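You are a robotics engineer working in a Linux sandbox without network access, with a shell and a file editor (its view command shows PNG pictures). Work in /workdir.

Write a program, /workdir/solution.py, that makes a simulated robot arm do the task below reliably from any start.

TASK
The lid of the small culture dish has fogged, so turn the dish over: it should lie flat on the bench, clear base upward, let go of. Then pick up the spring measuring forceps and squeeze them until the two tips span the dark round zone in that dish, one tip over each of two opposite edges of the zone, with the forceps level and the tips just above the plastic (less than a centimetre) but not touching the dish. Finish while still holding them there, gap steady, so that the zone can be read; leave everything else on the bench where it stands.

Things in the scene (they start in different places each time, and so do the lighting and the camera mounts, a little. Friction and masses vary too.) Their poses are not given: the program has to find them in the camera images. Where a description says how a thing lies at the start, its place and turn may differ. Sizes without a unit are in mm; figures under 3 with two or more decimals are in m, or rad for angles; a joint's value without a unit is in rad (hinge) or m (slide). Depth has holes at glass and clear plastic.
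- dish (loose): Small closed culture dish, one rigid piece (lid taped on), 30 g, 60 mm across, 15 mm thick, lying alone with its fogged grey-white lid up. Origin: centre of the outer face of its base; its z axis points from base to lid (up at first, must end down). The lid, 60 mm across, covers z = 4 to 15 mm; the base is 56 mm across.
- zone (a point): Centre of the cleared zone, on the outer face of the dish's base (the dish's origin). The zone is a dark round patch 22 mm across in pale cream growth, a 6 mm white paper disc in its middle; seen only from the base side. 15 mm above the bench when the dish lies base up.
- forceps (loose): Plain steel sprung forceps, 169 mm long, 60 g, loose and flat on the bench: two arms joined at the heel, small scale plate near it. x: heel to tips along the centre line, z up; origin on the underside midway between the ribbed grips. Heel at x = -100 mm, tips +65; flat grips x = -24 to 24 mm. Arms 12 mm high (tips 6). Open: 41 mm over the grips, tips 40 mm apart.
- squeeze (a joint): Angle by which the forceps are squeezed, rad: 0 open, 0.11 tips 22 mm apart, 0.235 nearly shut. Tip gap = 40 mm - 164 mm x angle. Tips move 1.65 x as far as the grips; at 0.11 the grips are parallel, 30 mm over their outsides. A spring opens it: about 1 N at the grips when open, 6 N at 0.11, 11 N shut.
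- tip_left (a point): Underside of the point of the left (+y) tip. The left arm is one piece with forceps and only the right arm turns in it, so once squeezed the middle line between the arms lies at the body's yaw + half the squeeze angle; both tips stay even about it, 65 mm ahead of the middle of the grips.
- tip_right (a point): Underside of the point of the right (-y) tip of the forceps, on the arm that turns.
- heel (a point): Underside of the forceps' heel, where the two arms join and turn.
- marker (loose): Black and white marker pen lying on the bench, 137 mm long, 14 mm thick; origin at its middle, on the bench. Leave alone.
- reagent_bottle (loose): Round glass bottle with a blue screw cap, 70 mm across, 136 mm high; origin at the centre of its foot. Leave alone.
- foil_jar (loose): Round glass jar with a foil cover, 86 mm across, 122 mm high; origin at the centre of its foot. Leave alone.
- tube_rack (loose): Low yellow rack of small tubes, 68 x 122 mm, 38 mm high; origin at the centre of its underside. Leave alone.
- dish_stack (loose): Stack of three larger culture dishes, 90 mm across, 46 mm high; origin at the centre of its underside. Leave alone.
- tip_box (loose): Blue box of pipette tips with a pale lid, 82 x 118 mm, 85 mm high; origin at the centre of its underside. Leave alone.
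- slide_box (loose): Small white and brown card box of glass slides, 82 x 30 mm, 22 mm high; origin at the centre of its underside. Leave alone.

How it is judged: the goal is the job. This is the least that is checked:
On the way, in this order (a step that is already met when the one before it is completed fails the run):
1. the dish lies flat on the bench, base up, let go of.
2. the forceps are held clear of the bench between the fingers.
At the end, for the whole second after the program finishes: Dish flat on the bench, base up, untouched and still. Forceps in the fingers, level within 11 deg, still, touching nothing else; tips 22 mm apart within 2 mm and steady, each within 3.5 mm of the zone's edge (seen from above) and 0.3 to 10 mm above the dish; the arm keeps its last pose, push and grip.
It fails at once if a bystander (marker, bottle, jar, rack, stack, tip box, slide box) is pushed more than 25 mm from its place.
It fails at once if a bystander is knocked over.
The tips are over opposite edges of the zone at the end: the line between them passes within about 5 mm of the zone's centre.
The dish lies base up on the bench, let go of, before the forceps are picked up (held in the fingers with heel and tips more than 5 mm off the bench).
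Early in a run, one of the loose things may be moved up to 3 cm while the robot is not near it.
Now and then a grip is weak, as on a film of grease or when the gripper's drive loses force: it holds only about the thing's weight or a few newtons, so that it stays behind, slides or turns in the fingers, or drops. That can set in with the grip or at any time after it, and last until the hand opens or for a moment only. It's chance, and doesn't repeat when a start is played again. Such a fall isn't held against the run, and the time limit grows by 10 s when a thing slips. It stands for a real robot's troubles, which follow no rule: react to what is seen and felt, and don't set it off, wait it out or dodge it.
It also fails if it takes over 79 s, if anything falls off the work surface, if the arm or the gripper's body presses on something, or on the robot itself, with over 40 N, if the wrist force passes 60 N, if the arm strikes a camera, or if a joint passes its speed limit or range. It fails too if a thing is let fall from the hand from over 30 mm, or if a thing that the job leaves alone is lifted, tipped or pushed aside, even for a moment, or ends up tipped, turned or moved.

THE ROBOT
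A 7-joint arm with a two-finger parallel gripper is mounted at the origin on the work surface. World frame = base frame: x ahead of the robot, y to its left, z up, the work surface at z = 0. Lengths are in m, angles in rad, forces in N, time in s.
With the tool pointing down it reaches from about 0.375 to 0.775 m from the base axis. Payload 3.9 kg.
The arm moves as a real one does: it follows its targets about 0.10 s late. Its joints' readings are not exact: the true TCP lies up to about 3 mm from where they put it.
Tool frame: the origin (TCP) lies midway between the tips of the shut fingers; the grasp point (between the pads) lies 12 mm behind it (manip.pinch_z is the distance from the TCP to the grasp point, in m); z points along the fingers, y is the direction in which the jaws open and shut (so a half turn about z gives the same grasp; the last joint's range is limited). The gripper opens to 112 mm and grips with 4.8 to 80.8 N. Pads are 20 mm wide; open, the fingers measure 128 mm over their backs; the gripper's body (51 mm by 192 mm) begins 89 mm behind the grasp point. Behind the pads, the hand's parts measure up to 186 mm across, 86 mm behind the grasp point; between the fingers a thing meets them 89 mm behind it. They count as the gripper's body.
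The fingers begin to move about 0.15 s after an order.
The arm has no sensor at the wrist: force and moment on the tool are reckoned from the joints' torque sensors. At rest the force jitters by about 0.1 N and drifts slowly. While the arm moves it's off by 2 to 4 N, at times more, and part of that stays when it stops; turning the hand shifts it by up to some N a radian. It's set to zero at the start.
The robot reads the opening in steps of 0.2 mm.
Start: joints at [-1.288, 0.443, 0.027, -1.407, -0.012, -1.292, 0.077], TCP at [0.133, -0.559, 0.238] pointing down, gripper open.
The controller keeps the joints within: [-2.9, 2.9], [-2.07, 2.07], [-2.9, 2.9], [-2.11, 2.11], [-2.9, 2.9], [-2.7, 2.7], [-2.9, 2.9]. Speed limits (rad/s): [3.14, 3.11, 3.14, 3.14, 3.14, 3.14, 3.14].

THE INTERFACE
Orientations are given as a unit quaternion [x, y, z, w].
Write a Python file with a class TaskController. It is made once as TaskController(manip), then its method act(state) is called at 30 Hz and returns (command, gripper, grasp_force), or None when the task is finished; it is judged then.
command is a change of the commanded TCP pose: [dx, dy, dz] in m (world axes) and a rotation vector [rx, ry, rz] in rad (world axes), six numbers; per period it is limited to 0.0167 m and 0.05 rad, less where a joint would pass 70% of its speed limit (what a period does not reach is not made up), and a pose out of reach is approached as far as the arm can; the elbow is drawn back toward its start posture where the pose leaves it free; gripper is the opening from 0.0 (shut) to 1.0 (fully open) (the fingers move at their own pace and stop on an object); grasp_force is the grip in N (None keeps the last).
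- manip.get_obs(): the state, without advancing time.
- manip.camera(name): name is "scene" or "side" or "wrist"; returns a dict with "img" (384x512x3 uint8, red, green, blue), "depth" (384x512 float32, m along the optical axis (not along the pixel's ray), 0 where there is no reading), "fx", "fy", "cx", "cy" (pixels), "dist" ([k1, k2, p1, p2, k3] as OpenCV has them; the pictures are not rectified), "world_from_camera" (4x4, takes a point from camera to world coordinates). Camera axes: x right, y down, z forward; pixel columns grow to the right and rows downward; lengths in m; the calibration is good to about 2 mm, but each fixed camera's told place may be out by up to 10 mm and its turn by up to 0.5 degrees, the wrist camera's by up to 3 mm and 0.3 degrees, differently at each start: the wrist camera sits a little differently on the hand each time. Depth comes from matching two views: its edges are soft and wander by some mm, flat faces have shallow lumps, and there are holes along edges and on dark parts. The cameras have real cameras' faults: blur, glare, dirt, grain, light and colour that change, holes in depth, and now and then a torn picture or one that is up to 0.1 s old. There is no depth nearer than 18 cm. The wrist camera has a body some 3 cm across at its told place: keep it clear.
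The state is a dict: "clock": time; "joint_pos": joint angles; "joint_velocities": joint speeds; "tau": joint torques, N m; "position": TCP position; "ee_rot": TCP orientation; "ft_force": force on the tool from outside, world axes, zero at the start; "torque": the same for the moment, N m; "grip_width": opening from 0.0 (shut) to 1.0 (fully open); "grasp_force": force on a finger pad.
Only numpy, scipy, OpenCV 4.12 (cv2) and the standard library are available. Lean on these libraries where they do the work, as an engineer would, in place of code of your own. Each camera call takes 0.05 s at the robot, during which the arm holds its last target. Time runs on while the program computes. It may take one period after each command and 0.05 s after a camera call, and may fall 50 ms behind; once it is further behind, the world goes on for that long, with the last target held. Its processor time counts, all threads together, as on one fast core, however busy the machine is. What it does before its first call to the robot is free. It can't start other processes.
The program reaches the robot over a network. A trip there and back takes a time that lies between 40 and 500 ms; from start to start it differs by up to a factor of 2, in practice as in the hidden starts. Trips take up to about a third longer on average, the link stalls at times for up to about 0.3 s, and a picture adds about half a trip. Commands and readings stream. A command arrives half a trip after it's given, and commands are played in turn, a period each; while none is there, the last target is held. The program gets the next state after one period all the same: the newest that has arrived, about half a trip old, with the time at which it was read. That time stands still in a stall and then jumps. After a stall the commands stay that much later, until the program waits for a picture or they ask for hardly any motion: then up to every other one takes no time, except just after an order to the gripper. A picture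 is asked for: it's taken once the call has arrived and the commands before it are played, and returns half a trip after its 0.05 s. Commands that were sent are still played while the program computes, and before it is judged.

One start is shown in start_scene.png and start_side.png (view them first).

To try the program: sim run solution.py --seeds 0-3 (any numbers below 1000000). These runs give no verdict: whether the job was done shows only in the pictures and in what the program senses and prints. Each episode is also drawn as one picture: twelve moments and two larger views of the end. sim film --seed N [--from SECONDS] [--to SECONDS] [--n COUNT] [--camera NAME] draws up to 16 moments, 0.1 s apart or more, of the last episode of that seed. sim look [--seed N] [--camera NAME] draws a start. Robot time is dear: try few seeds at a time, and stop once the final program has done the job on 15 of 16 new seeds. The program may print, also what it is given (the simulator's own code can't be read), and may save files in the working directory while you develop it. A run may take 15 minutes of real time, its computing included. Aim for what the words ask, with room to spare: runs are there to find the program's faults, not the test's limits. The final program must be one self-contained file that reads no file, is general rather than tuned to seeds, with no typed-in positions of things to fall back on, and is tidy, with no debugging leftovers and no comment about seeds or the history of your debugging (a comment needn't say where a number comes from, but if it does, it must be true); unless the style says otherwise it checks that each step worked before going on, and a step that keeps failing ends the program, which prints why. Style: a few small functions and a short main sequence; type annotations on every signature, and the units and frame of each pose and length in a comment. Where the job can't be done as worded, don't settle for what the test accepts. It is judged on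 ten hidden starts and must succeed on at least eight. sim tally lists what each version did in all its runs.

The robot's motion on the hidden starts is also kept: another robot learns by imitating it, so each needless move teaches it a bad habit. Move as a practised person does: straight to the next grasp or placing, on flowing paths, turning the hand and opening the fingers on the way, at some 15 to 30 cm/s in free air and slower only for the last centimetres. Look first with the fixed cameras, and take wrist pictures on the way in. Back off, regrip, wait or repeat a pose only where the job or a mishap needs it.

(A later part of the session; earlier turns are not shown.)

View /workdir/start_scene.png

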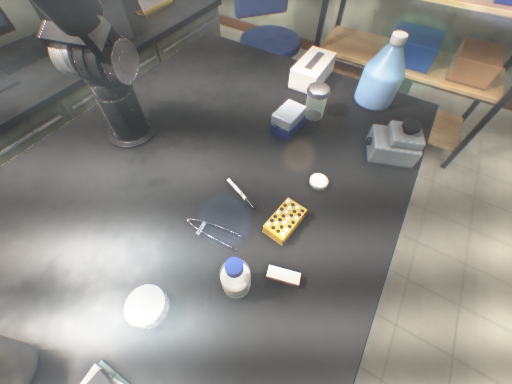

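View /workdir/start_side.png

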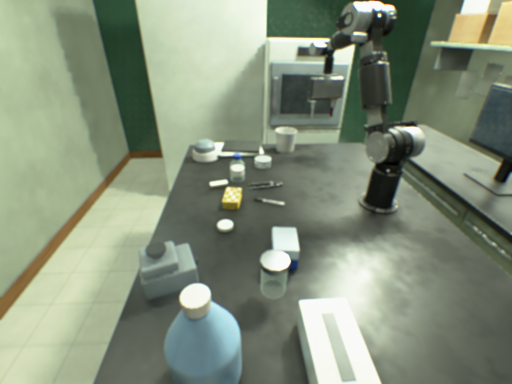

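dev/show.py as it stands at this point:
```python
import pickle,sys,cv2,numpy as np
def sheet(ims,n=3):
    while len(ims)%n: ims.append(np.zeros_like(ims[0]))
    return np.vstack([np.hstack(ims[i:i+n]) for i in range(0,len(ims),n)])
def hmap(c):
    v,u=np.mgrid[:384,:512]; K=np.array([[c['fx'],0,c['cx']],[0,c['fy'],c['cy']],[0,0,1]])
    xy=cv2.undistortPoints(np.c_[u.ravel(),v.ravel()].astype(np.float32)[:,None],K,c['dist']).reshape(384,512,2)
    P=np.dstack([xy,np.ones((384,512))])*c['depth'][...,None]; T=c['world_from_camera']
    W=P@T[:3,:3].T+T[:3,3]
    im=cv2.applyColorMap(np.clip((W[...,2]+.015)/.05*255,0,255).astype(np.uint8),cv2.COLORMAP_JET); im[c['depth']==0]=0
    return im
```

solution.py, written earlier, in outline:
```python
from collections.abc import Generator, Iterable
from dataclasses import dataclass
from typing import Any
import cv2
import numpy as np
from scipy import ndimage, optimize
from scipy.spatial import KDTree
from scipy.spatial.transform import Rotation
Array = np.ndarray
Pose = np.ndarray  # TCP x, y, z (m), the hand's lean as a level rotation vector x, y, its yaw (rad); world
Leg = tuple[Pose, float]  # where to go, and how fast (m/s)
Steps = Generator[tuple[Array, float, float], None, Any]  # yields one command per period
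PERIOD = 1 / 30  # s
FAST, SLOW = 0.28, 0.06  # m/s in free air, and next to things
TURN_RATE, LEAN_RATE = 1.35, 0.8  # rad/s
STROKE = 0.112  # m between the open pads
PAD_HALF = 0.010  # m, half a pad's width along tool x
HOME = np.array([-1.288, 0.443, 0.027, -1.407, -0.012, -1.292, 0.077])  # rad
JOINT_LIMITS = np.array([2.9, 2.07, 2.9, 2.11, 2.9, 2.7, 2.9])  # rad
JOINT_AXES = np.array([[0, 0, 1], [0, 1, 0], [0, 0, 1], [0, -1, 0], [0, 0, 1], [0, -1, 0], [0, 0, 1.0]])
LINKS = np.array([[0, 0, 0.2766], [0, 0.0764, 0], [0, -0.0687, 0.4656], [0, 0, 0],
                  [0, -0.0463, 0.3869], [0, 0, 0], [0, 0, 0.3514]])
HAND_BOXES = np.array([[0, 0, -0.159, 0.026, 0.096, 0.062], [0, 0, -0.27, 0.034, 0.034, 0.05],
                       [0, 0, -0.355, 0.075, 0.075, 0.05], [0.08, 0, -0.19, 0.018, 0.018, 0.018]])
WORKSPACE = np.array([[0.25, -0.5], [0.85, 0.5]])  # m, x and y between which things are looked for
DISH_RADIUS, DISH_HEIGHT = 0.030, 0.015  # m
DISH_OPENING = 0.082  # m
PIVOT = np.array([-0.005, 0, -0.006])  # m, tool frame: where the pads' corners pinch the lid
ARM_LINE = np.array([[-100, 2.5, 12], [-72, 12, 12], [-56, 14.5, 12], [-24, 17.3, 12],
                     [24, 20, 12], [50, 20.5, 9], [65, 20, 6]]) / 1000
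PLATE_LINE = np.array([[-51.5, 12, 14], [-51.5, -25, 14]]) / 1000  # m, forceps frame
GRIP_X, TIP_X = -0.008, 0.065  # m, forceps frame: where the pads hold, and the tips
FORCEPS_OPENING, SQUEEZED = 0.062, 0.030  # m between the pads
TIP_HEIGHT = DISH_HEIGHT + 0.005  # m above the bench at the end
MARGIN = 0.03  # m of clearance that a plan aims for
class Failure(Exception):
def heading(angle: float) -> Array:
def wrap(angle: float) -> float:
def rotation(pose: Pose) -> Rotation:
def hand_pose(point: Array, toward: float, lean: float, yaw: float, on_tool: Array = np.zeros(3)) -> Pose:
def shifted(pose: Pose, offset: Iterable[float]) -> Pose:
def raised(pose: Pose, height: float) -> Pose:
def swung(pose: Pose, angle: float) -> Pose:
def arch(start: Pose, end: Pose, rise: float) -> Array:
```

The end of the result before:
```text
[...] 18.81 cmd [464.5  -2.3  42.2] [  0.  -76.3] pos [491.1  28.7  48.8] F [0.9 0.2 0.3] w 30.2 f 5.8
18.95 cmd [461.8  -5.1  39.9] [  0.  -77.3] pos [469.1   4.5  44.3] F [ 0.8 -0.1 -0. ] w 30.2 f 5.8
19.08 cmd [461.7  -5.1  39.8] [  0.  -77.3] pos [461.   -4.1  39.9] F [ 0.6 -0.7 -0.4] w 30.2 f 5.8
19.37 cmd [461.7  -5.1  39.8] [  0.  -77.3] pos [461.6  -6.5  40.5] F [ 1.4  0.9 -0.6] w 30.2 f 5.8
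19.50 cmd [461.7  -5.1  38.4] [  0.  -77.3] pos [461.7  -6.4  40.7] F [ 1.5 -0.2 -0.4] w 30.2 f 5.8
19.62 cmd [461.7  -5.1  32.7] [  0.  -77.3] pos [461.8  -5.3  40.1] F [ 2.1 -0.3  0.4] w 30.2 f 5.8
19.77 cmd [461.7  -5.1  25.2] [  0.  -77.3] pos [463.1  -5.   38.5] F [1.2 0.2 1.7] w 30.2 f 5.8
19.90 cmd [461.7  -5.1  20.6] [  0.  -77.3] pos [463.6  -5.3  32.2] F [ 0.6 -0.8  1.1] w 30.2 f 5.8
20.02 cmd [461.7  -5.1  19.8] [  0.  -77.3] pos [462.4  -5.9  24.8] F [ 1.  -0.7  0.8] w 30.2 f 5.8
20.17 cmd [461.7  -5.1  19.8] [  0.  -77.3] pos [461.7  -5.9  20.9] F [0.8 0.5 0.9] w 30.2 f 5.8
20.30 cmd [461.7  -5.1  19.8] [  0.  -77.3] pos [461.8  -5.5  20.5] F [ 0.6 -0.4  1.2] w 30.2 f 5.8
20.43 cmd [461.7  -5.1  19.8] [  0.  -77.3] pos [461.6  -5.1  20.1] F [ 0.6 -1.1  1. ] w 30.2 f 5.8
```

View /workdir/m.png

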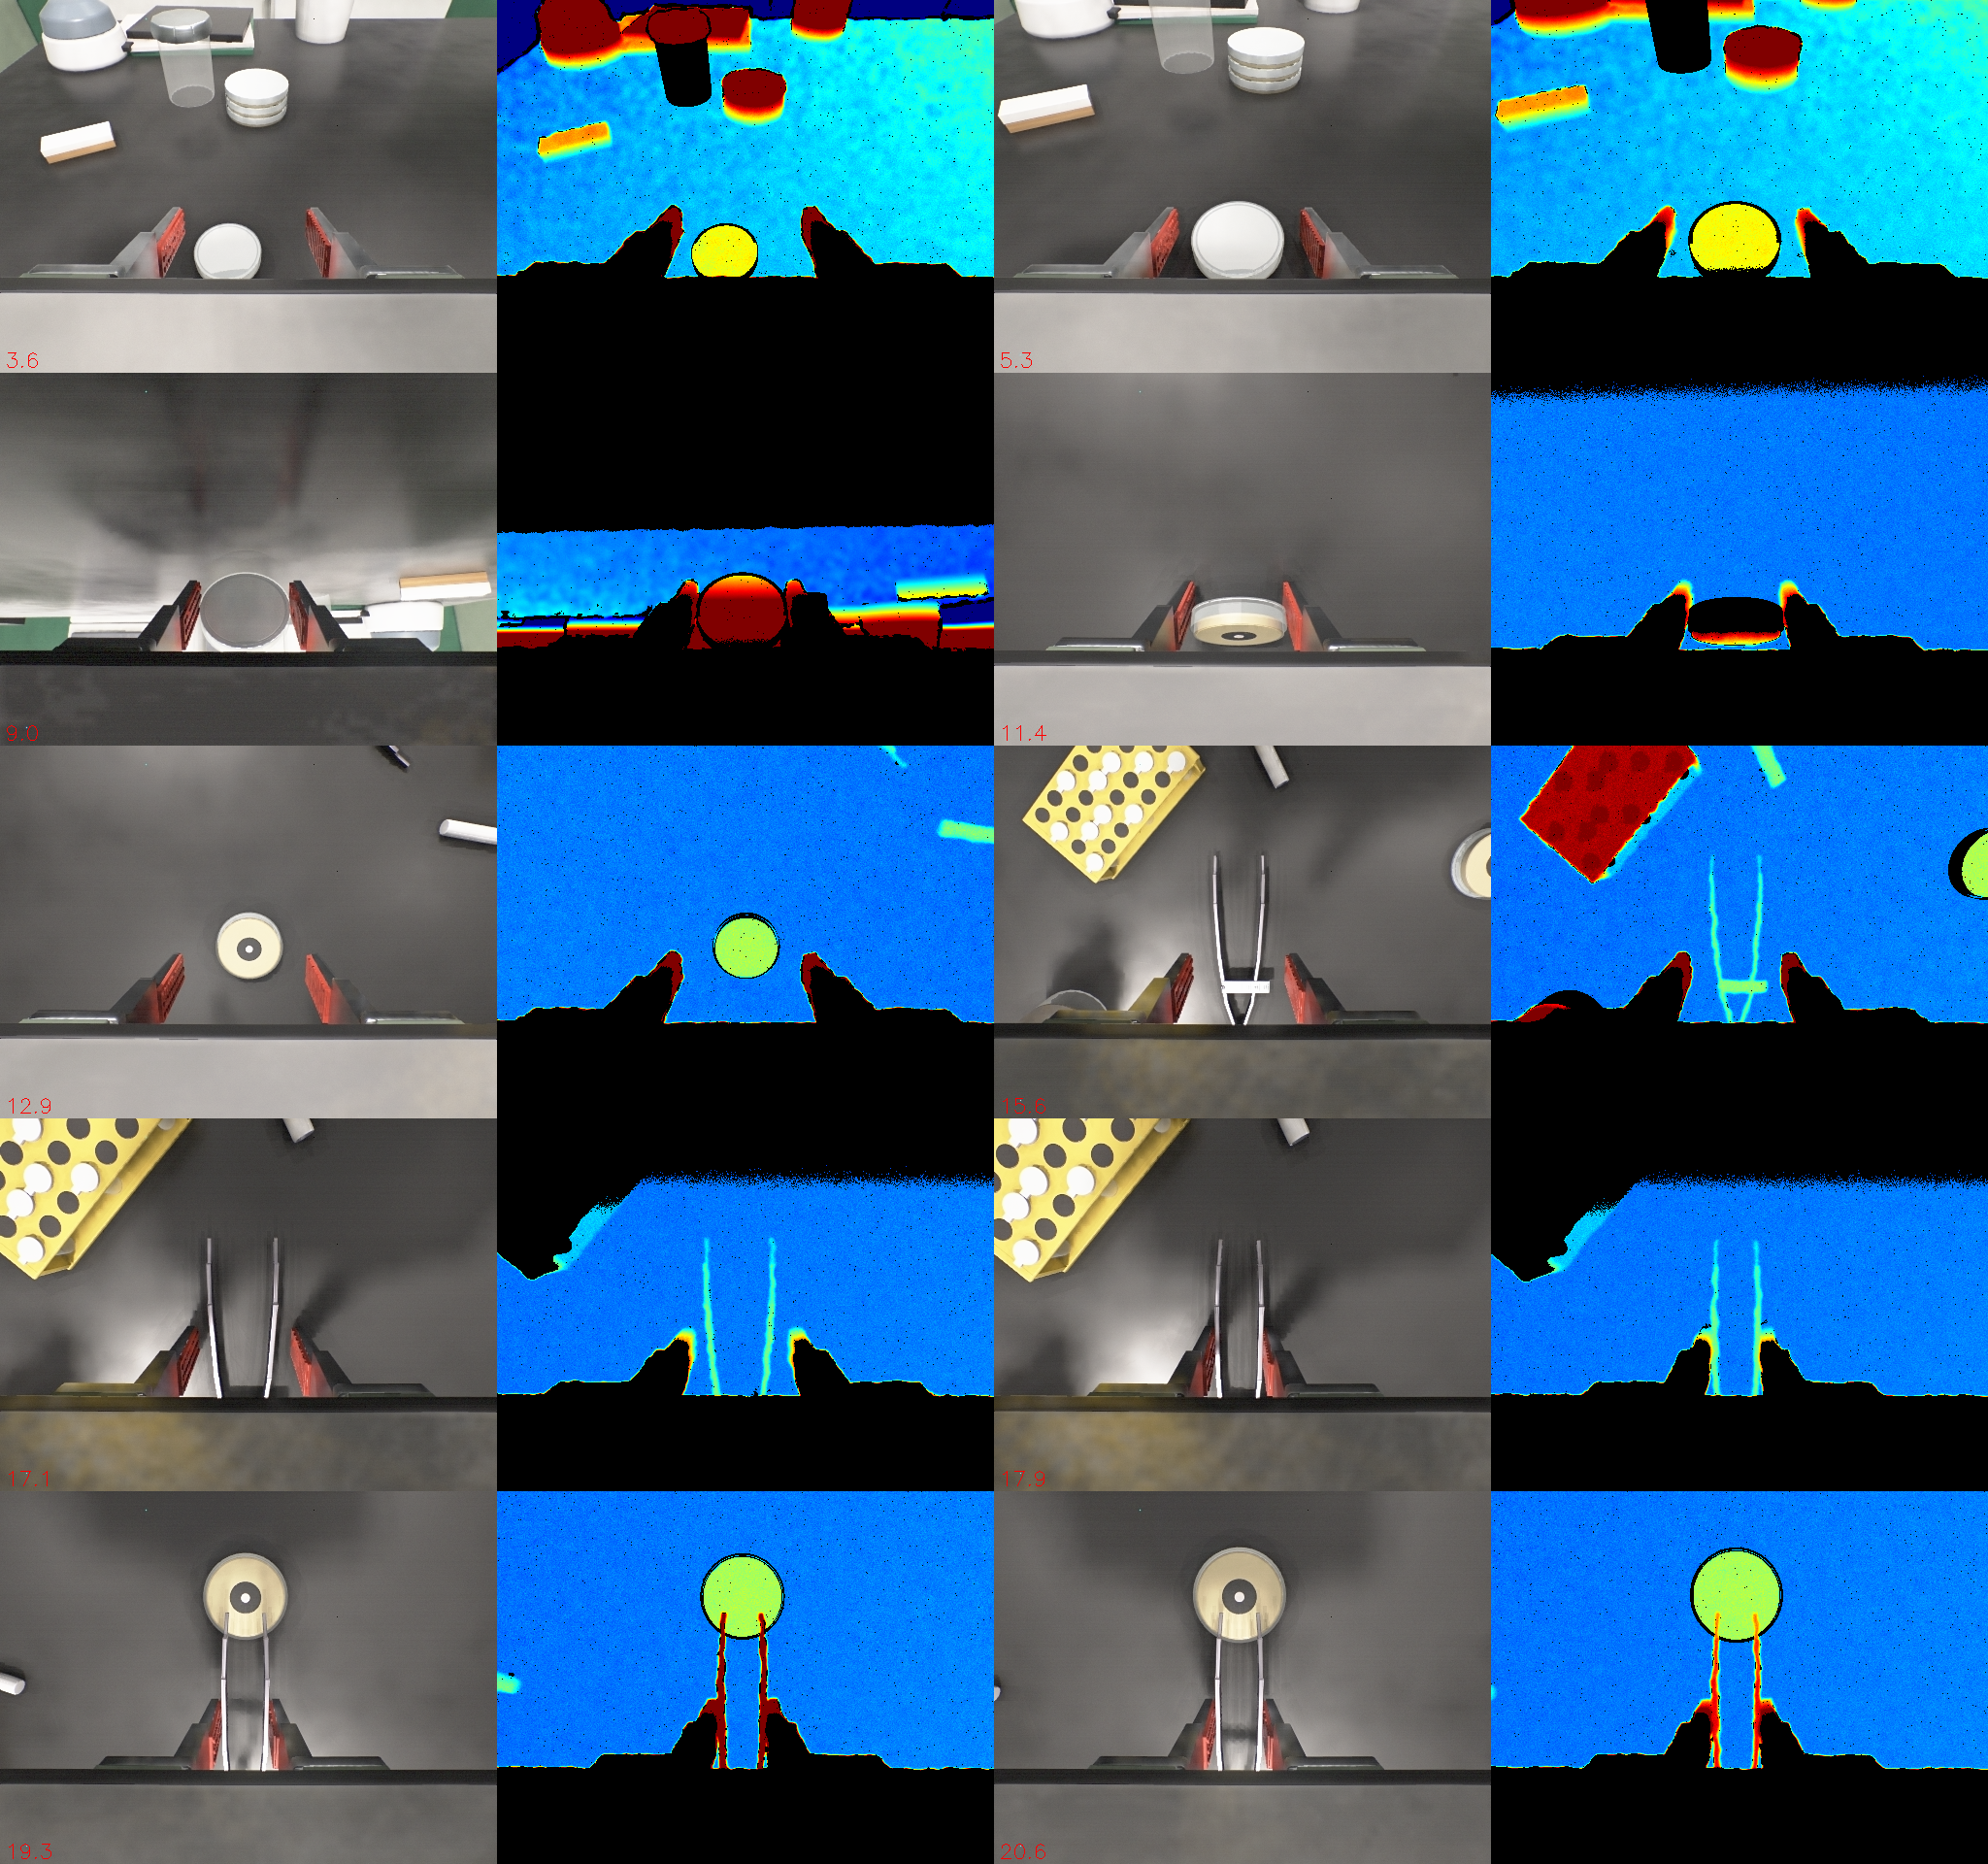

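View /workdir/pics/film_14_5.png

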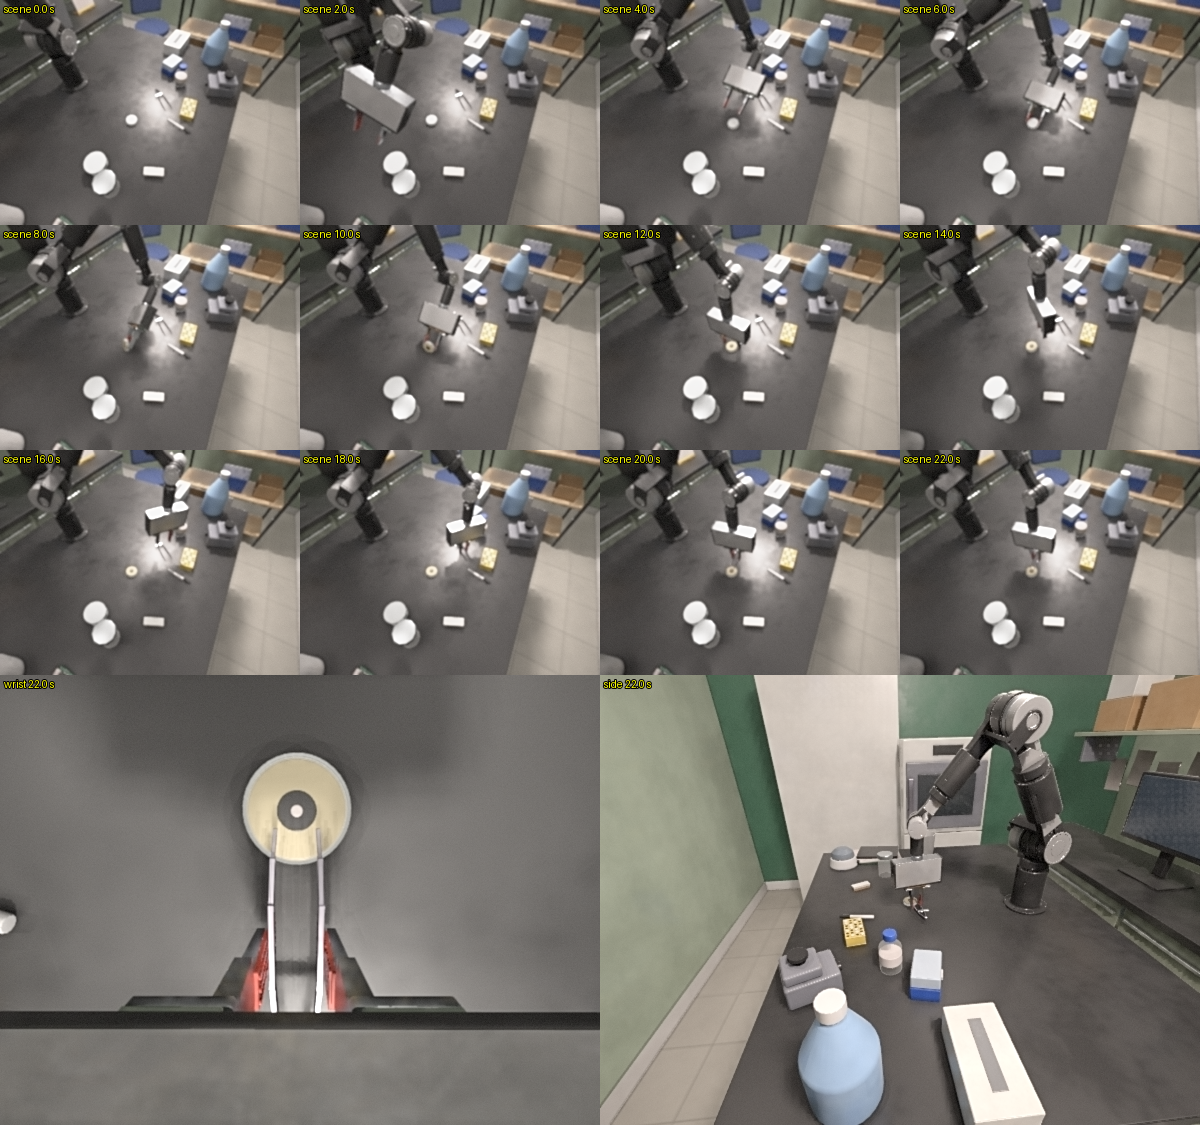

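```bash
cd /workdir; cat > dev/cal.py <<'E'
import sys;sys.path[:0]=['dev','.']
from show import *
from solution import *
import glob
np.set_printoptions(precision=1,suppress=True,linewidth=200)
log,pics=pickle.load(open(sys.argv[1],'rb'))
ims=[]
for n,c,o in pics:
    if n!='wrist': continue
    v=View(c);Rt=Rotation.from_quat(o['ee_rot']);w=o['grip_width']*STROKE
    W=lambda p:Rt.apply(p)+o['position']
    corners=W([[.01,-w/2,0],[.01,w/2,0],[-.01,-w/2,0],[-.01,w/2,0],[.01,-w/2,-.04],[.01,w/2,-.04]])
    px=v.pixels(corners)
    print(round(o['clock'],1),'bench',round(v.bench(o['position'])*1000,2),v.plane[:2]*1000,'cam',Rt.inv().apply(v.eye-o['position'])*1000,px[:2].ravel())
    row=[]
    for k in (0,1):
        u0,v0=int(px[k,0])-25,int(px[k,1])-15
        a=cv2.resize(c['img'][v0:v0+60,u0:u0+50,::-1],None,fx=6,fy=6,interpolation=cv2.INTER_NEAREST)
        for p in px: cv2.circle(a,np.rint((p-[u0,v0]+.5)*6).astype(int),3,(0,255,0),-1)
        ims.append(a)
    if o['clock']>17:
        L=Rt.inv().apply((v.points-o['position']).reshape(-1,3));H=v.height.ravel()
        for x in np.arange(.015,.085,.005):
            m=(abs(L[:,0]-x)<.0025)&(abs(L[:,1])<.025)&(L[:,2]<.002)&(H>.003)
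            if m.sum()>3: print('   x',round(x*1000),m.sum(),np.percentile(L[m,2],[10,50])*1000,[np.median(L[m&(s*L[:,1]>0),1]*1000).round(1) for s in(-1,1)])
cv2.imwrite('m.png',sheet(ims,6))
E
python3 dev/cal.py data/run_213735865.pkl 2>/dev/null
```

View /workdir/m.png

```text
3.6 bench 0.93 [-9.2 -1.5] cam [  81.2    2.9 -189.9] [186.8 217.  313.7 217.1]
5.3 bench 1.02 [-9.1 -1.5] cam [  81.7    2.7 -189.4] [187.5 218.5 314.6 218.7]
9.0 bench -3.02 [-8. -3.] cam [  82.     3.4 -191.2] [205.6 218.7 296.3 218.4]
11.4 bench -2.61 [-1.1 -1.5] cam [  82.9    2.7 -190.6] [205.1 219.2 296.2 219.4]
12.9 bench -2.67 [-1.  -0.4] cam [  81.5    2.9 -189.4] [187.6 218.3 314.7 218.3]
15.6 bench -2.69 [-2.3 -0.9] cam [  80.8    3.2 -190.8] [203.4 216.6 299.2 216.7]
17.1 bench -2.61 [-2.9 -0.4] cam [  81.5    2.9 -190.2] [203.1 217.8 299.  217.8]
   x 15 128 [-9.6 -7.8] [np.float64(-20.0), np.float64(18.4)]
   x 20 121 [-9.8 -7.2] [np.float64(-20.5), np.float64(18.4)]
   x 25 121 [-9.6 -7.9] [np.float64(-20.3), np.float64(18.9)]
   x 30 137 [-9.2 -6.9] [np.float64(-20.9), np.float64(19.1)]
   x 35 112 [-7.5 -5.4] [np.float64(-21.0), np.float64(19.4)]
   x 40 95 [-7.5 -6.1] [np.float64(-21.2), np.float64(19.4)]
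   x 45 103 [-7.5 -5.5] [np.float64(-21.2), np.float64(19.5)]
   x 50 96 [-7.6 -5.6] [np.float64(-21.0), np.float64(19.1)]
   x 55 106 [-7.  -3.8] [np.float64(-21.4), np.float64(19.3)]
   x 60 61 [-3.6 -2.2] [np.float64(-21.2), np.float64(19.3)]
   x 65 77 [-3.2 -2.1] [np.float64(-20.5), np.float64(19.8)]
   x 70 46 [-3.2 -1.9] [np.float64(-21.0), np.float64(18.8)]
17.9 bench -2.66 [-2.7 -0.6] cam [  81.6    2.9 -189.9] [227.4 218.1 274.5 218.1]
   x 15 155 [-9.9 -7.8] [np.float64(-13.3), np.float64(14.8)]
   x 20 131 [-9.9 -7.8] [np.float64(-12.5), np.float64(14.2)]
   x 25 124 [-9.6 -8. ] [np.float64(-13.1), np.float64(14.1)]
   x 30 112 [-8.8 -6.3] [np.float64(-13.2), np.float64(14.7)]
   x 35 103 [-7.5 -5.6] [np.float64(-12.0), np.float64(15.0)]
   x 40 91 [-7.4 -5.6] [np.float64(-11.6), np.float64(14.6)]
   x 45 113 [-7.5 -5.7] [np.float64(-12.2), np.float64(13.9)]
   x 50 114 [-7.6 -5.6] [np.float64(-11.5), np.float64(13.8)]
   x 55 79 [-6.5 -3. ] [np.float64(-11.7), np.float64(13.4)]
   x 60 61 [-2.9 -2.1] [np.float64(-11.7), np.float64(13.4)]
   x 65 66 [-3.5 -2.3] [np.float64(-11.6), np.float64(13.2)]
   x 70 20 [-3.  -1.7] [np.float64(-10.9), np.float64(12.7)]
19.3 bench -2.62 [-2.6  0.3] cam [  81.     2.4 -189.3] [227.4 217.4 274.4 217.5]
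   x 15 94 [-9.  -7.6] [np.float64(-12.7), np.float64(14.2)]
   x 20 74 [-8.7 -7. ] [np.float64(-12.6), np.float64(14.1)]
   x 25 84 [-8.9 -7.4] [np.float64(-13.1), np.float64(14.0)]
   x 30 60 [-7.5 -5.4] [np.float64(-12.5), np.float64(14.2)]
   x 35 61 [-6.7 -4.8] [np.float64(-11.9), np.float64(14.7)]
   x 40 55 [-6.3 -4.5] [np.float64(-11.7), np.float64(14.6)]
   x 45 63 [-6.3 -4.4] [np.float64(-12.3), np.float64(13.2)]
   x 50 62 [-6.9 -5. ] [np.float64(-11.1), np.float64(13.7)]
   x 55 44 [-4.6 -1.7] [np.float64(-11.3), np.float64(13.3)]
   x 60 32 [-1.4 -0.8] [np.float64(-11.3), np.float64(13.8)]
   x 65 36 [-1.3  0.3] [np.float64(-10.7), np.float64(12.7)]
20.6 bench -2.64 [-2.4  0.2] cam [  81.4    2.9 -189.9] [227.8 217.7 274.6 217.7]
   x 15 117 [-10.2  -8.1] [np.float64(-12.8), np.float64(14.1)]
   x 20 81 [-9.9 -8. ] [np.float64(-12.7), np.float64(14.0)]
   x 25 93 [-9.9 -7.9] [np.float64(-13.2), np.float64(14.0)]
   x 30 81 [-9.1 -6.2] [np.float64(-13.0), np.float64(14.5)]
   x 35 67 [-7.4 -5.7] [np.float64(-12.0), np.float64(14.6)]
   x 40 69 [-7.8 -5.4] [np.float64(-11.6), np.float64(14.4)]
   x 45 70 [-7.2 -5.4] [np.float64(-11.8), np.float64(13.2)]
   x 50 85 [-7.3 -5.4] [np.float64(-11.1), np.float64(13.1)]
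   x 55 76 [-5.6 -2.7] [np.float64(-11.3), np.float64(13.2)]
   x 60 60 [-3.  -1.4] [np.float64(-11.2), np.float64(13.3)]
   x 65 71 [-3.1 -1.4] [np.float64(-10.8), np.float64(12.5)]
   x 70 17 [-1.9 -0.4] [np.float64(-10.5), np.float64(12.6)]
```

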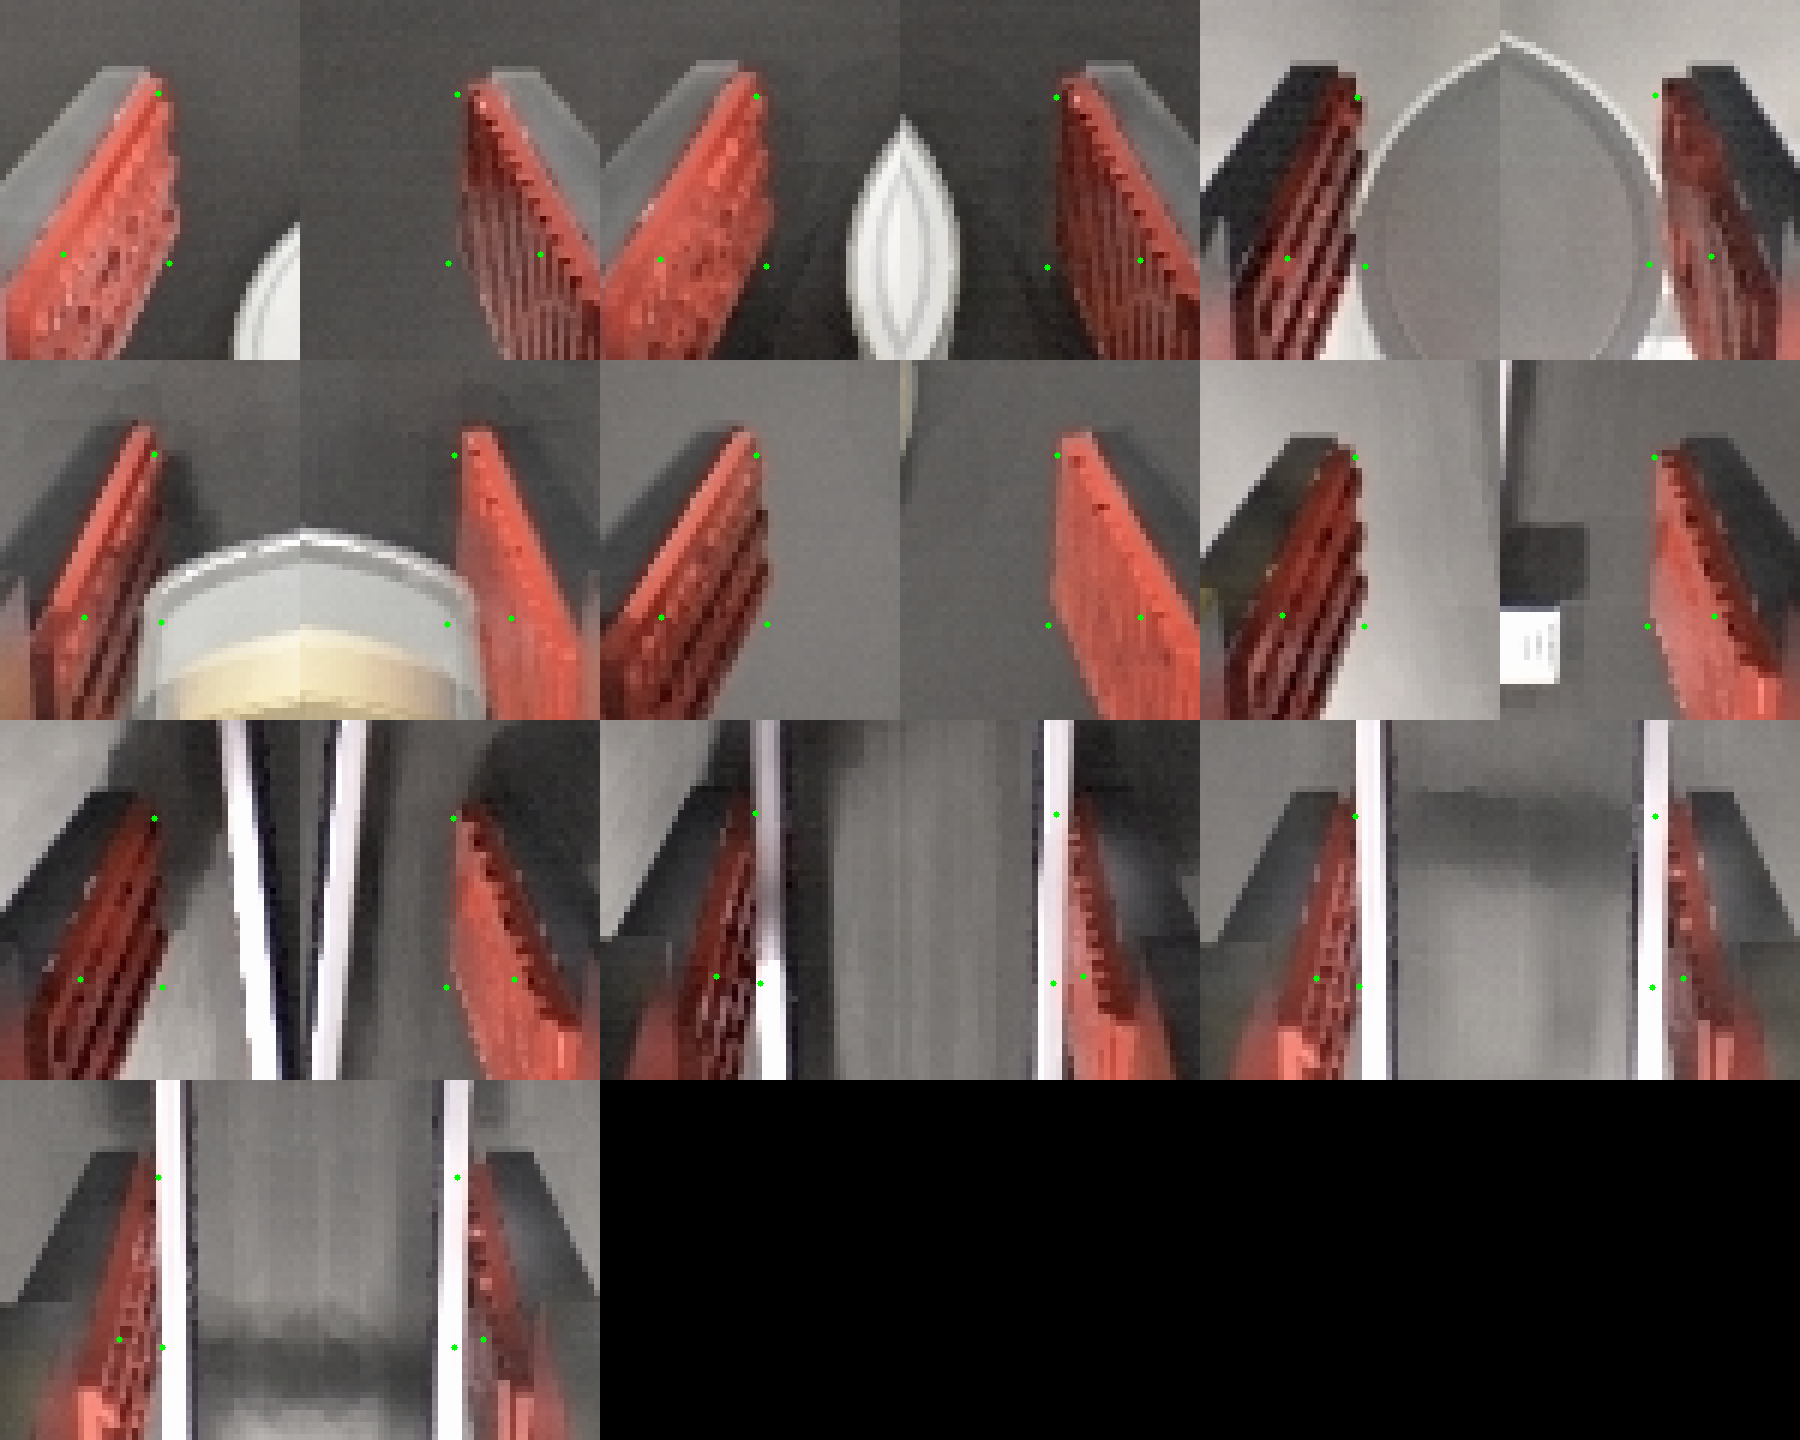

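```bash
cd /workdir; cat > dev/cal2.py <<'E'
import sys;sys.path[:0]=['dev','.']
from show import *
from solution import *
import glob
np.set_printoptions(precision=2,suppress=True,linewidth=200)
ims=[];rows=[]
shots=[pickle.load(open(f,'rb'))['wrist'] for f in sorted(glob.glob('data/snap*'))]+[pickle.load(open(glob.glob('data/probe*')[0],'rb'))[1][2][1]]
for c in shots:
    v=View(c);im=c['img'].astype(np.float32)
    red=im[...,0]-np.maximum(im[...,1],im[...,2]); f=[]
    for u0 in (125,310):
        k=4;w=cv2.resize(red[195:265,u0:u0+70],None,fx=k,fy=k,interpolation=cv2.INTER_LINEAR)
        m=w>0.45*np.percentile(w,90)
        lab,n=ndimage.label(m);m=lab==np.bincount(lab[m]).argmax()
        top=np.argmax(m.sum(1)>=2*k)
        band=m[top+2*k:top+18*k];mid=(band.argmax(1)+band.shape[1]-1-band[:,::-1].argmax(1)).mean()/2
        f+=[u0+(mid+.5)/k-.5,195+top/k-.5]
        a=cv2.resize(c['img'][195:265,u0:u0+70,::-1],None,fx=k,fy=k);cv2.drawContours(a,cv2.findContours(m.astype(np.uint8),0,1)[0],-1,(0,255,0));ims.append(a[:,30:-30])
    t=int(f[1]); d=[np.median(c['depth'][t+3:t+12,int(u)-2:int(u)+3]) for u in (f[0]+2,f[2]-2)]
    rows.append([(f[0]+f[2])/2,(f[1]+f[3])/2,f[2]-f[0],f[3]-f[1],v.bench(np.array([.13,-.56]))*1000,*np.array(d)*1000])
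rows=np.array(rows);print(rows,rows.mean(0),rows.std(0),np.corrcoef(rows.T),sep='\n')
cv2.imwrite('m.png',sheet(ims,8))
E
python3 dev/cal2.py
```

View /workdir/m.png

```text
[[247.4  220.88 185.4   -1.25  -0.3  193.96 194.86]
 [250.05 219.25 186.42   0.5   -0.83 191.59 194.63]
 [250.78 217.12 183.38  -1.25  -4.99 196.96 198.02]
 [251.21 221.5  184.01   2.     1.54 194.   195.7 ]
 [251.79 214.75 185.4    1.    -2.86 195.49 195.24]
 [252.22 220.62 187.04  -0.25   0.79 191.56 194.28]
 [248.94 220.12 186.23  -0.25   0.7  191.64 192.84]
 [249.31 219.5  185.26  -1.     0.14 193.24 195.97]
 [252.57 218.25 185.97   0.5    0.41 193.56 195.7 ]
 [247.49 220.38 183.67  -0.75  -0.74 195.98 195.21]
 [252.81 221.5  184.51   0.5   -0.45 196.6  194.57]
 [249.84 218.   187.41   0.5   -0.99 193.41 194.63]
 [251.65 221.62 185.67  -0.25   0.1  194.46 197.52]]
[250.47 219.5  185.41   0.    -0.58 194.03 195.32]
[1.74 1.94 1.2  0.91 1.64 1.76 1.3 ]
[[ 1.   -0.13  0.11  0.53 -0.    0.11  0.22]
 [-0.13  1.   -0.08 -0.07  0.71 -0.19 -0.15]
 [ 0.11 -0.08  1.    0.13  0.35 -0.78 -0.51]
 [ 0.53 -0.07  0.13  1.    0.3  -0.11 -0.21]
 [-0.    0.71  0.35  0.3   1.   -0.6  -0.47]
 [ 0.11 -0.19 -0.78 -0.11 -0.6   1.    0.56]
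 [ 0.22 -0.15 -0.51 -0.21 -0.47  0.56  1.  ]]
```

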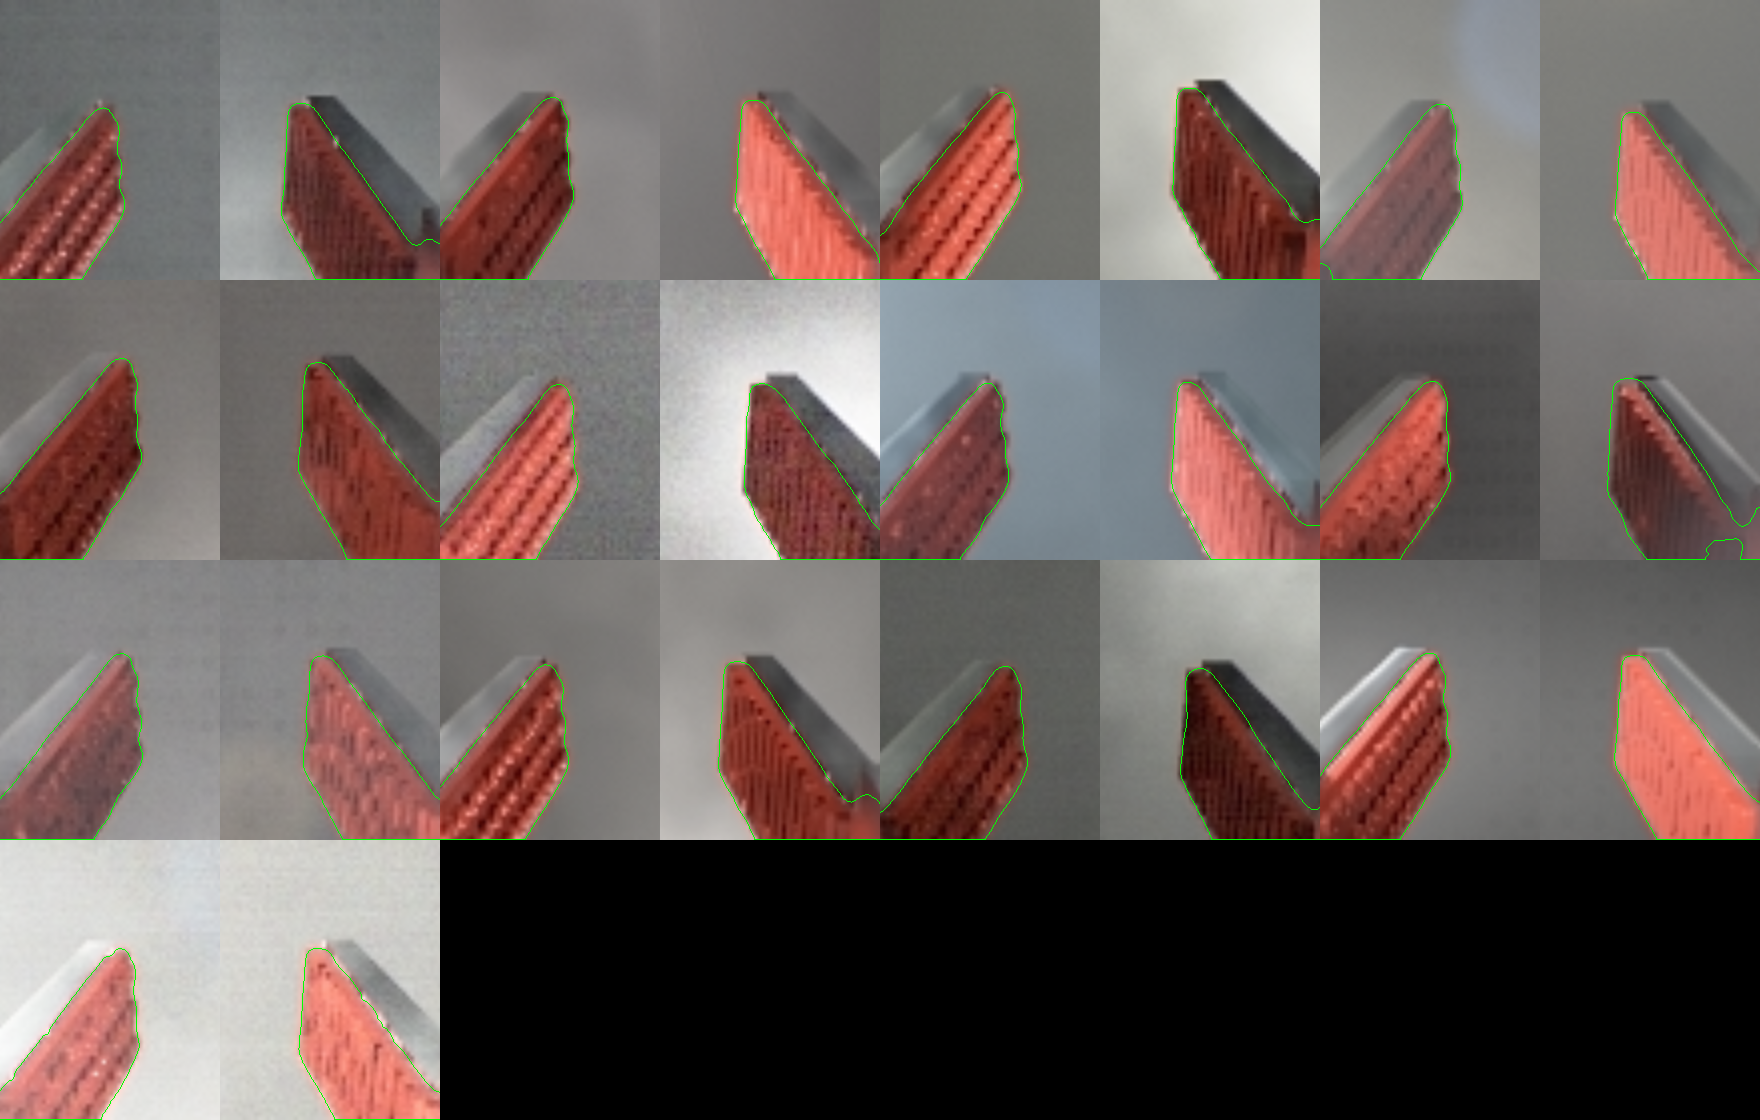

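```bash
cd /workdir; sed '/^    def main/,$d' solution.py > dev/touch.py; cat >> dev/touch.py <<'E'
    def main(self):
        ahead = Rotation.from_quat(self.state["ee_rot"]).apply([1, 0, 0])
        self.pose = np.r_[self.state["position"], 0, 0, azimuth(ahead)]
        self.look("wrist")
        p = self.pose.copy(); p[2] = 0.07; self.opening = 0.062
        yield from self.move([(p, FAST)]); yield from self.hold(0.3)
        self.look("wrist")
        yield from self.move([(raised(p, -0.063), 0.15)]); yield from self.hold(0.3)
        self.look("wrist")
        f0 = self.state["ft_force"][2]
        while self.state["ft_force"][2] < f0 + 4 and self.pose[2] > -0.005:
            yield self.command(raised(self.pose, -0.00015))
        print(self.state["position"][2] * 1000)
        yield from self.move([(raised(self.pose, 0.005), 0.1)])
E
cat dev/tail.py >> dev/touch.py; sim run dev/touch.py --seeds 1-8 | grep -v drawn | tee dev/touch.txt
```

```text
seed 1: ran (6.71 s)
  peaks (forces smoothed over 0.04 s; joint_speed as a share of its limit): {'wrist_N': 6.03, 'joint_speed': 0.2}
  printed:
    -0.1920822351527511
    /workdir/data/run_213836514.pkl
seed 2: ran (7.09 s, 0.05 s of it while the program computed)
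  peaks (forces smoothed over 0.04 s; joint_speed as a share of its limit): {'wrist_N': 14.79, 'joint_speed': 0.2}
  printed:
    -0.18355207380690505
    /workdir/data/run_213836717.pkl
seed 3: ran (6.65 s, 0.05 s of it while the program computed)
  peaks (forces smoothed over 0.04 s; joint_speed as a share of its limit): {'wrist_N': 5.95, 'joint_speed': 0.2}
  printed:
    -0.18848744870473416
    /workdir/data/run_213836537.pkl
seed 4: ran (7.19 s)
  peaks (forces smoothed over 0.04 s; joint_speed as a share of its limit): {'wrist_N': 17.55, 'joint_speed': 0.2}
  printed:
    -0.19408111465650177
    /workdir/data/run_213836807.pkl
seed 5: ran (6.8 s)
  peaks (forces smoothed over 0.04 s; joint_speed as a share of its limit): {'wrist_N': 7.98, 'joint_speed': 0.2}
  printed:
    -0.1839906703662627
    /workdir/data/run_213841667.pkl
seed 6: ran (6.77 s)
  peaks (forces smoothed over 0.04 s; joint_speed as a share of its limit): {'wrist_N': 6.04, 'joint_speed': 0.2}
  printed:
    -0.17387370055341536
    /workdir/data/run_213841944.pkl
seed 7: ran (6.75 s)
  peaks (forces smoothed over 0.04 s; joint_speed as a share of its limit): {'wrist_N': 6.03, 'joint_speed': 0.2}
  printed:
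    -0.18911027259568142
    /workdir/data/run_213842541.pkl
seed 8: ran (6.75 s)
  peaks (forces smoothed over 0.04 s; joint_speed as a share of its limit): {'wrist_N': 6.03, 'joint_speed': 0.2}
  printed:
    -0.19708625384236983
    /workdir/data/run_213842234.pkl
8 run
```

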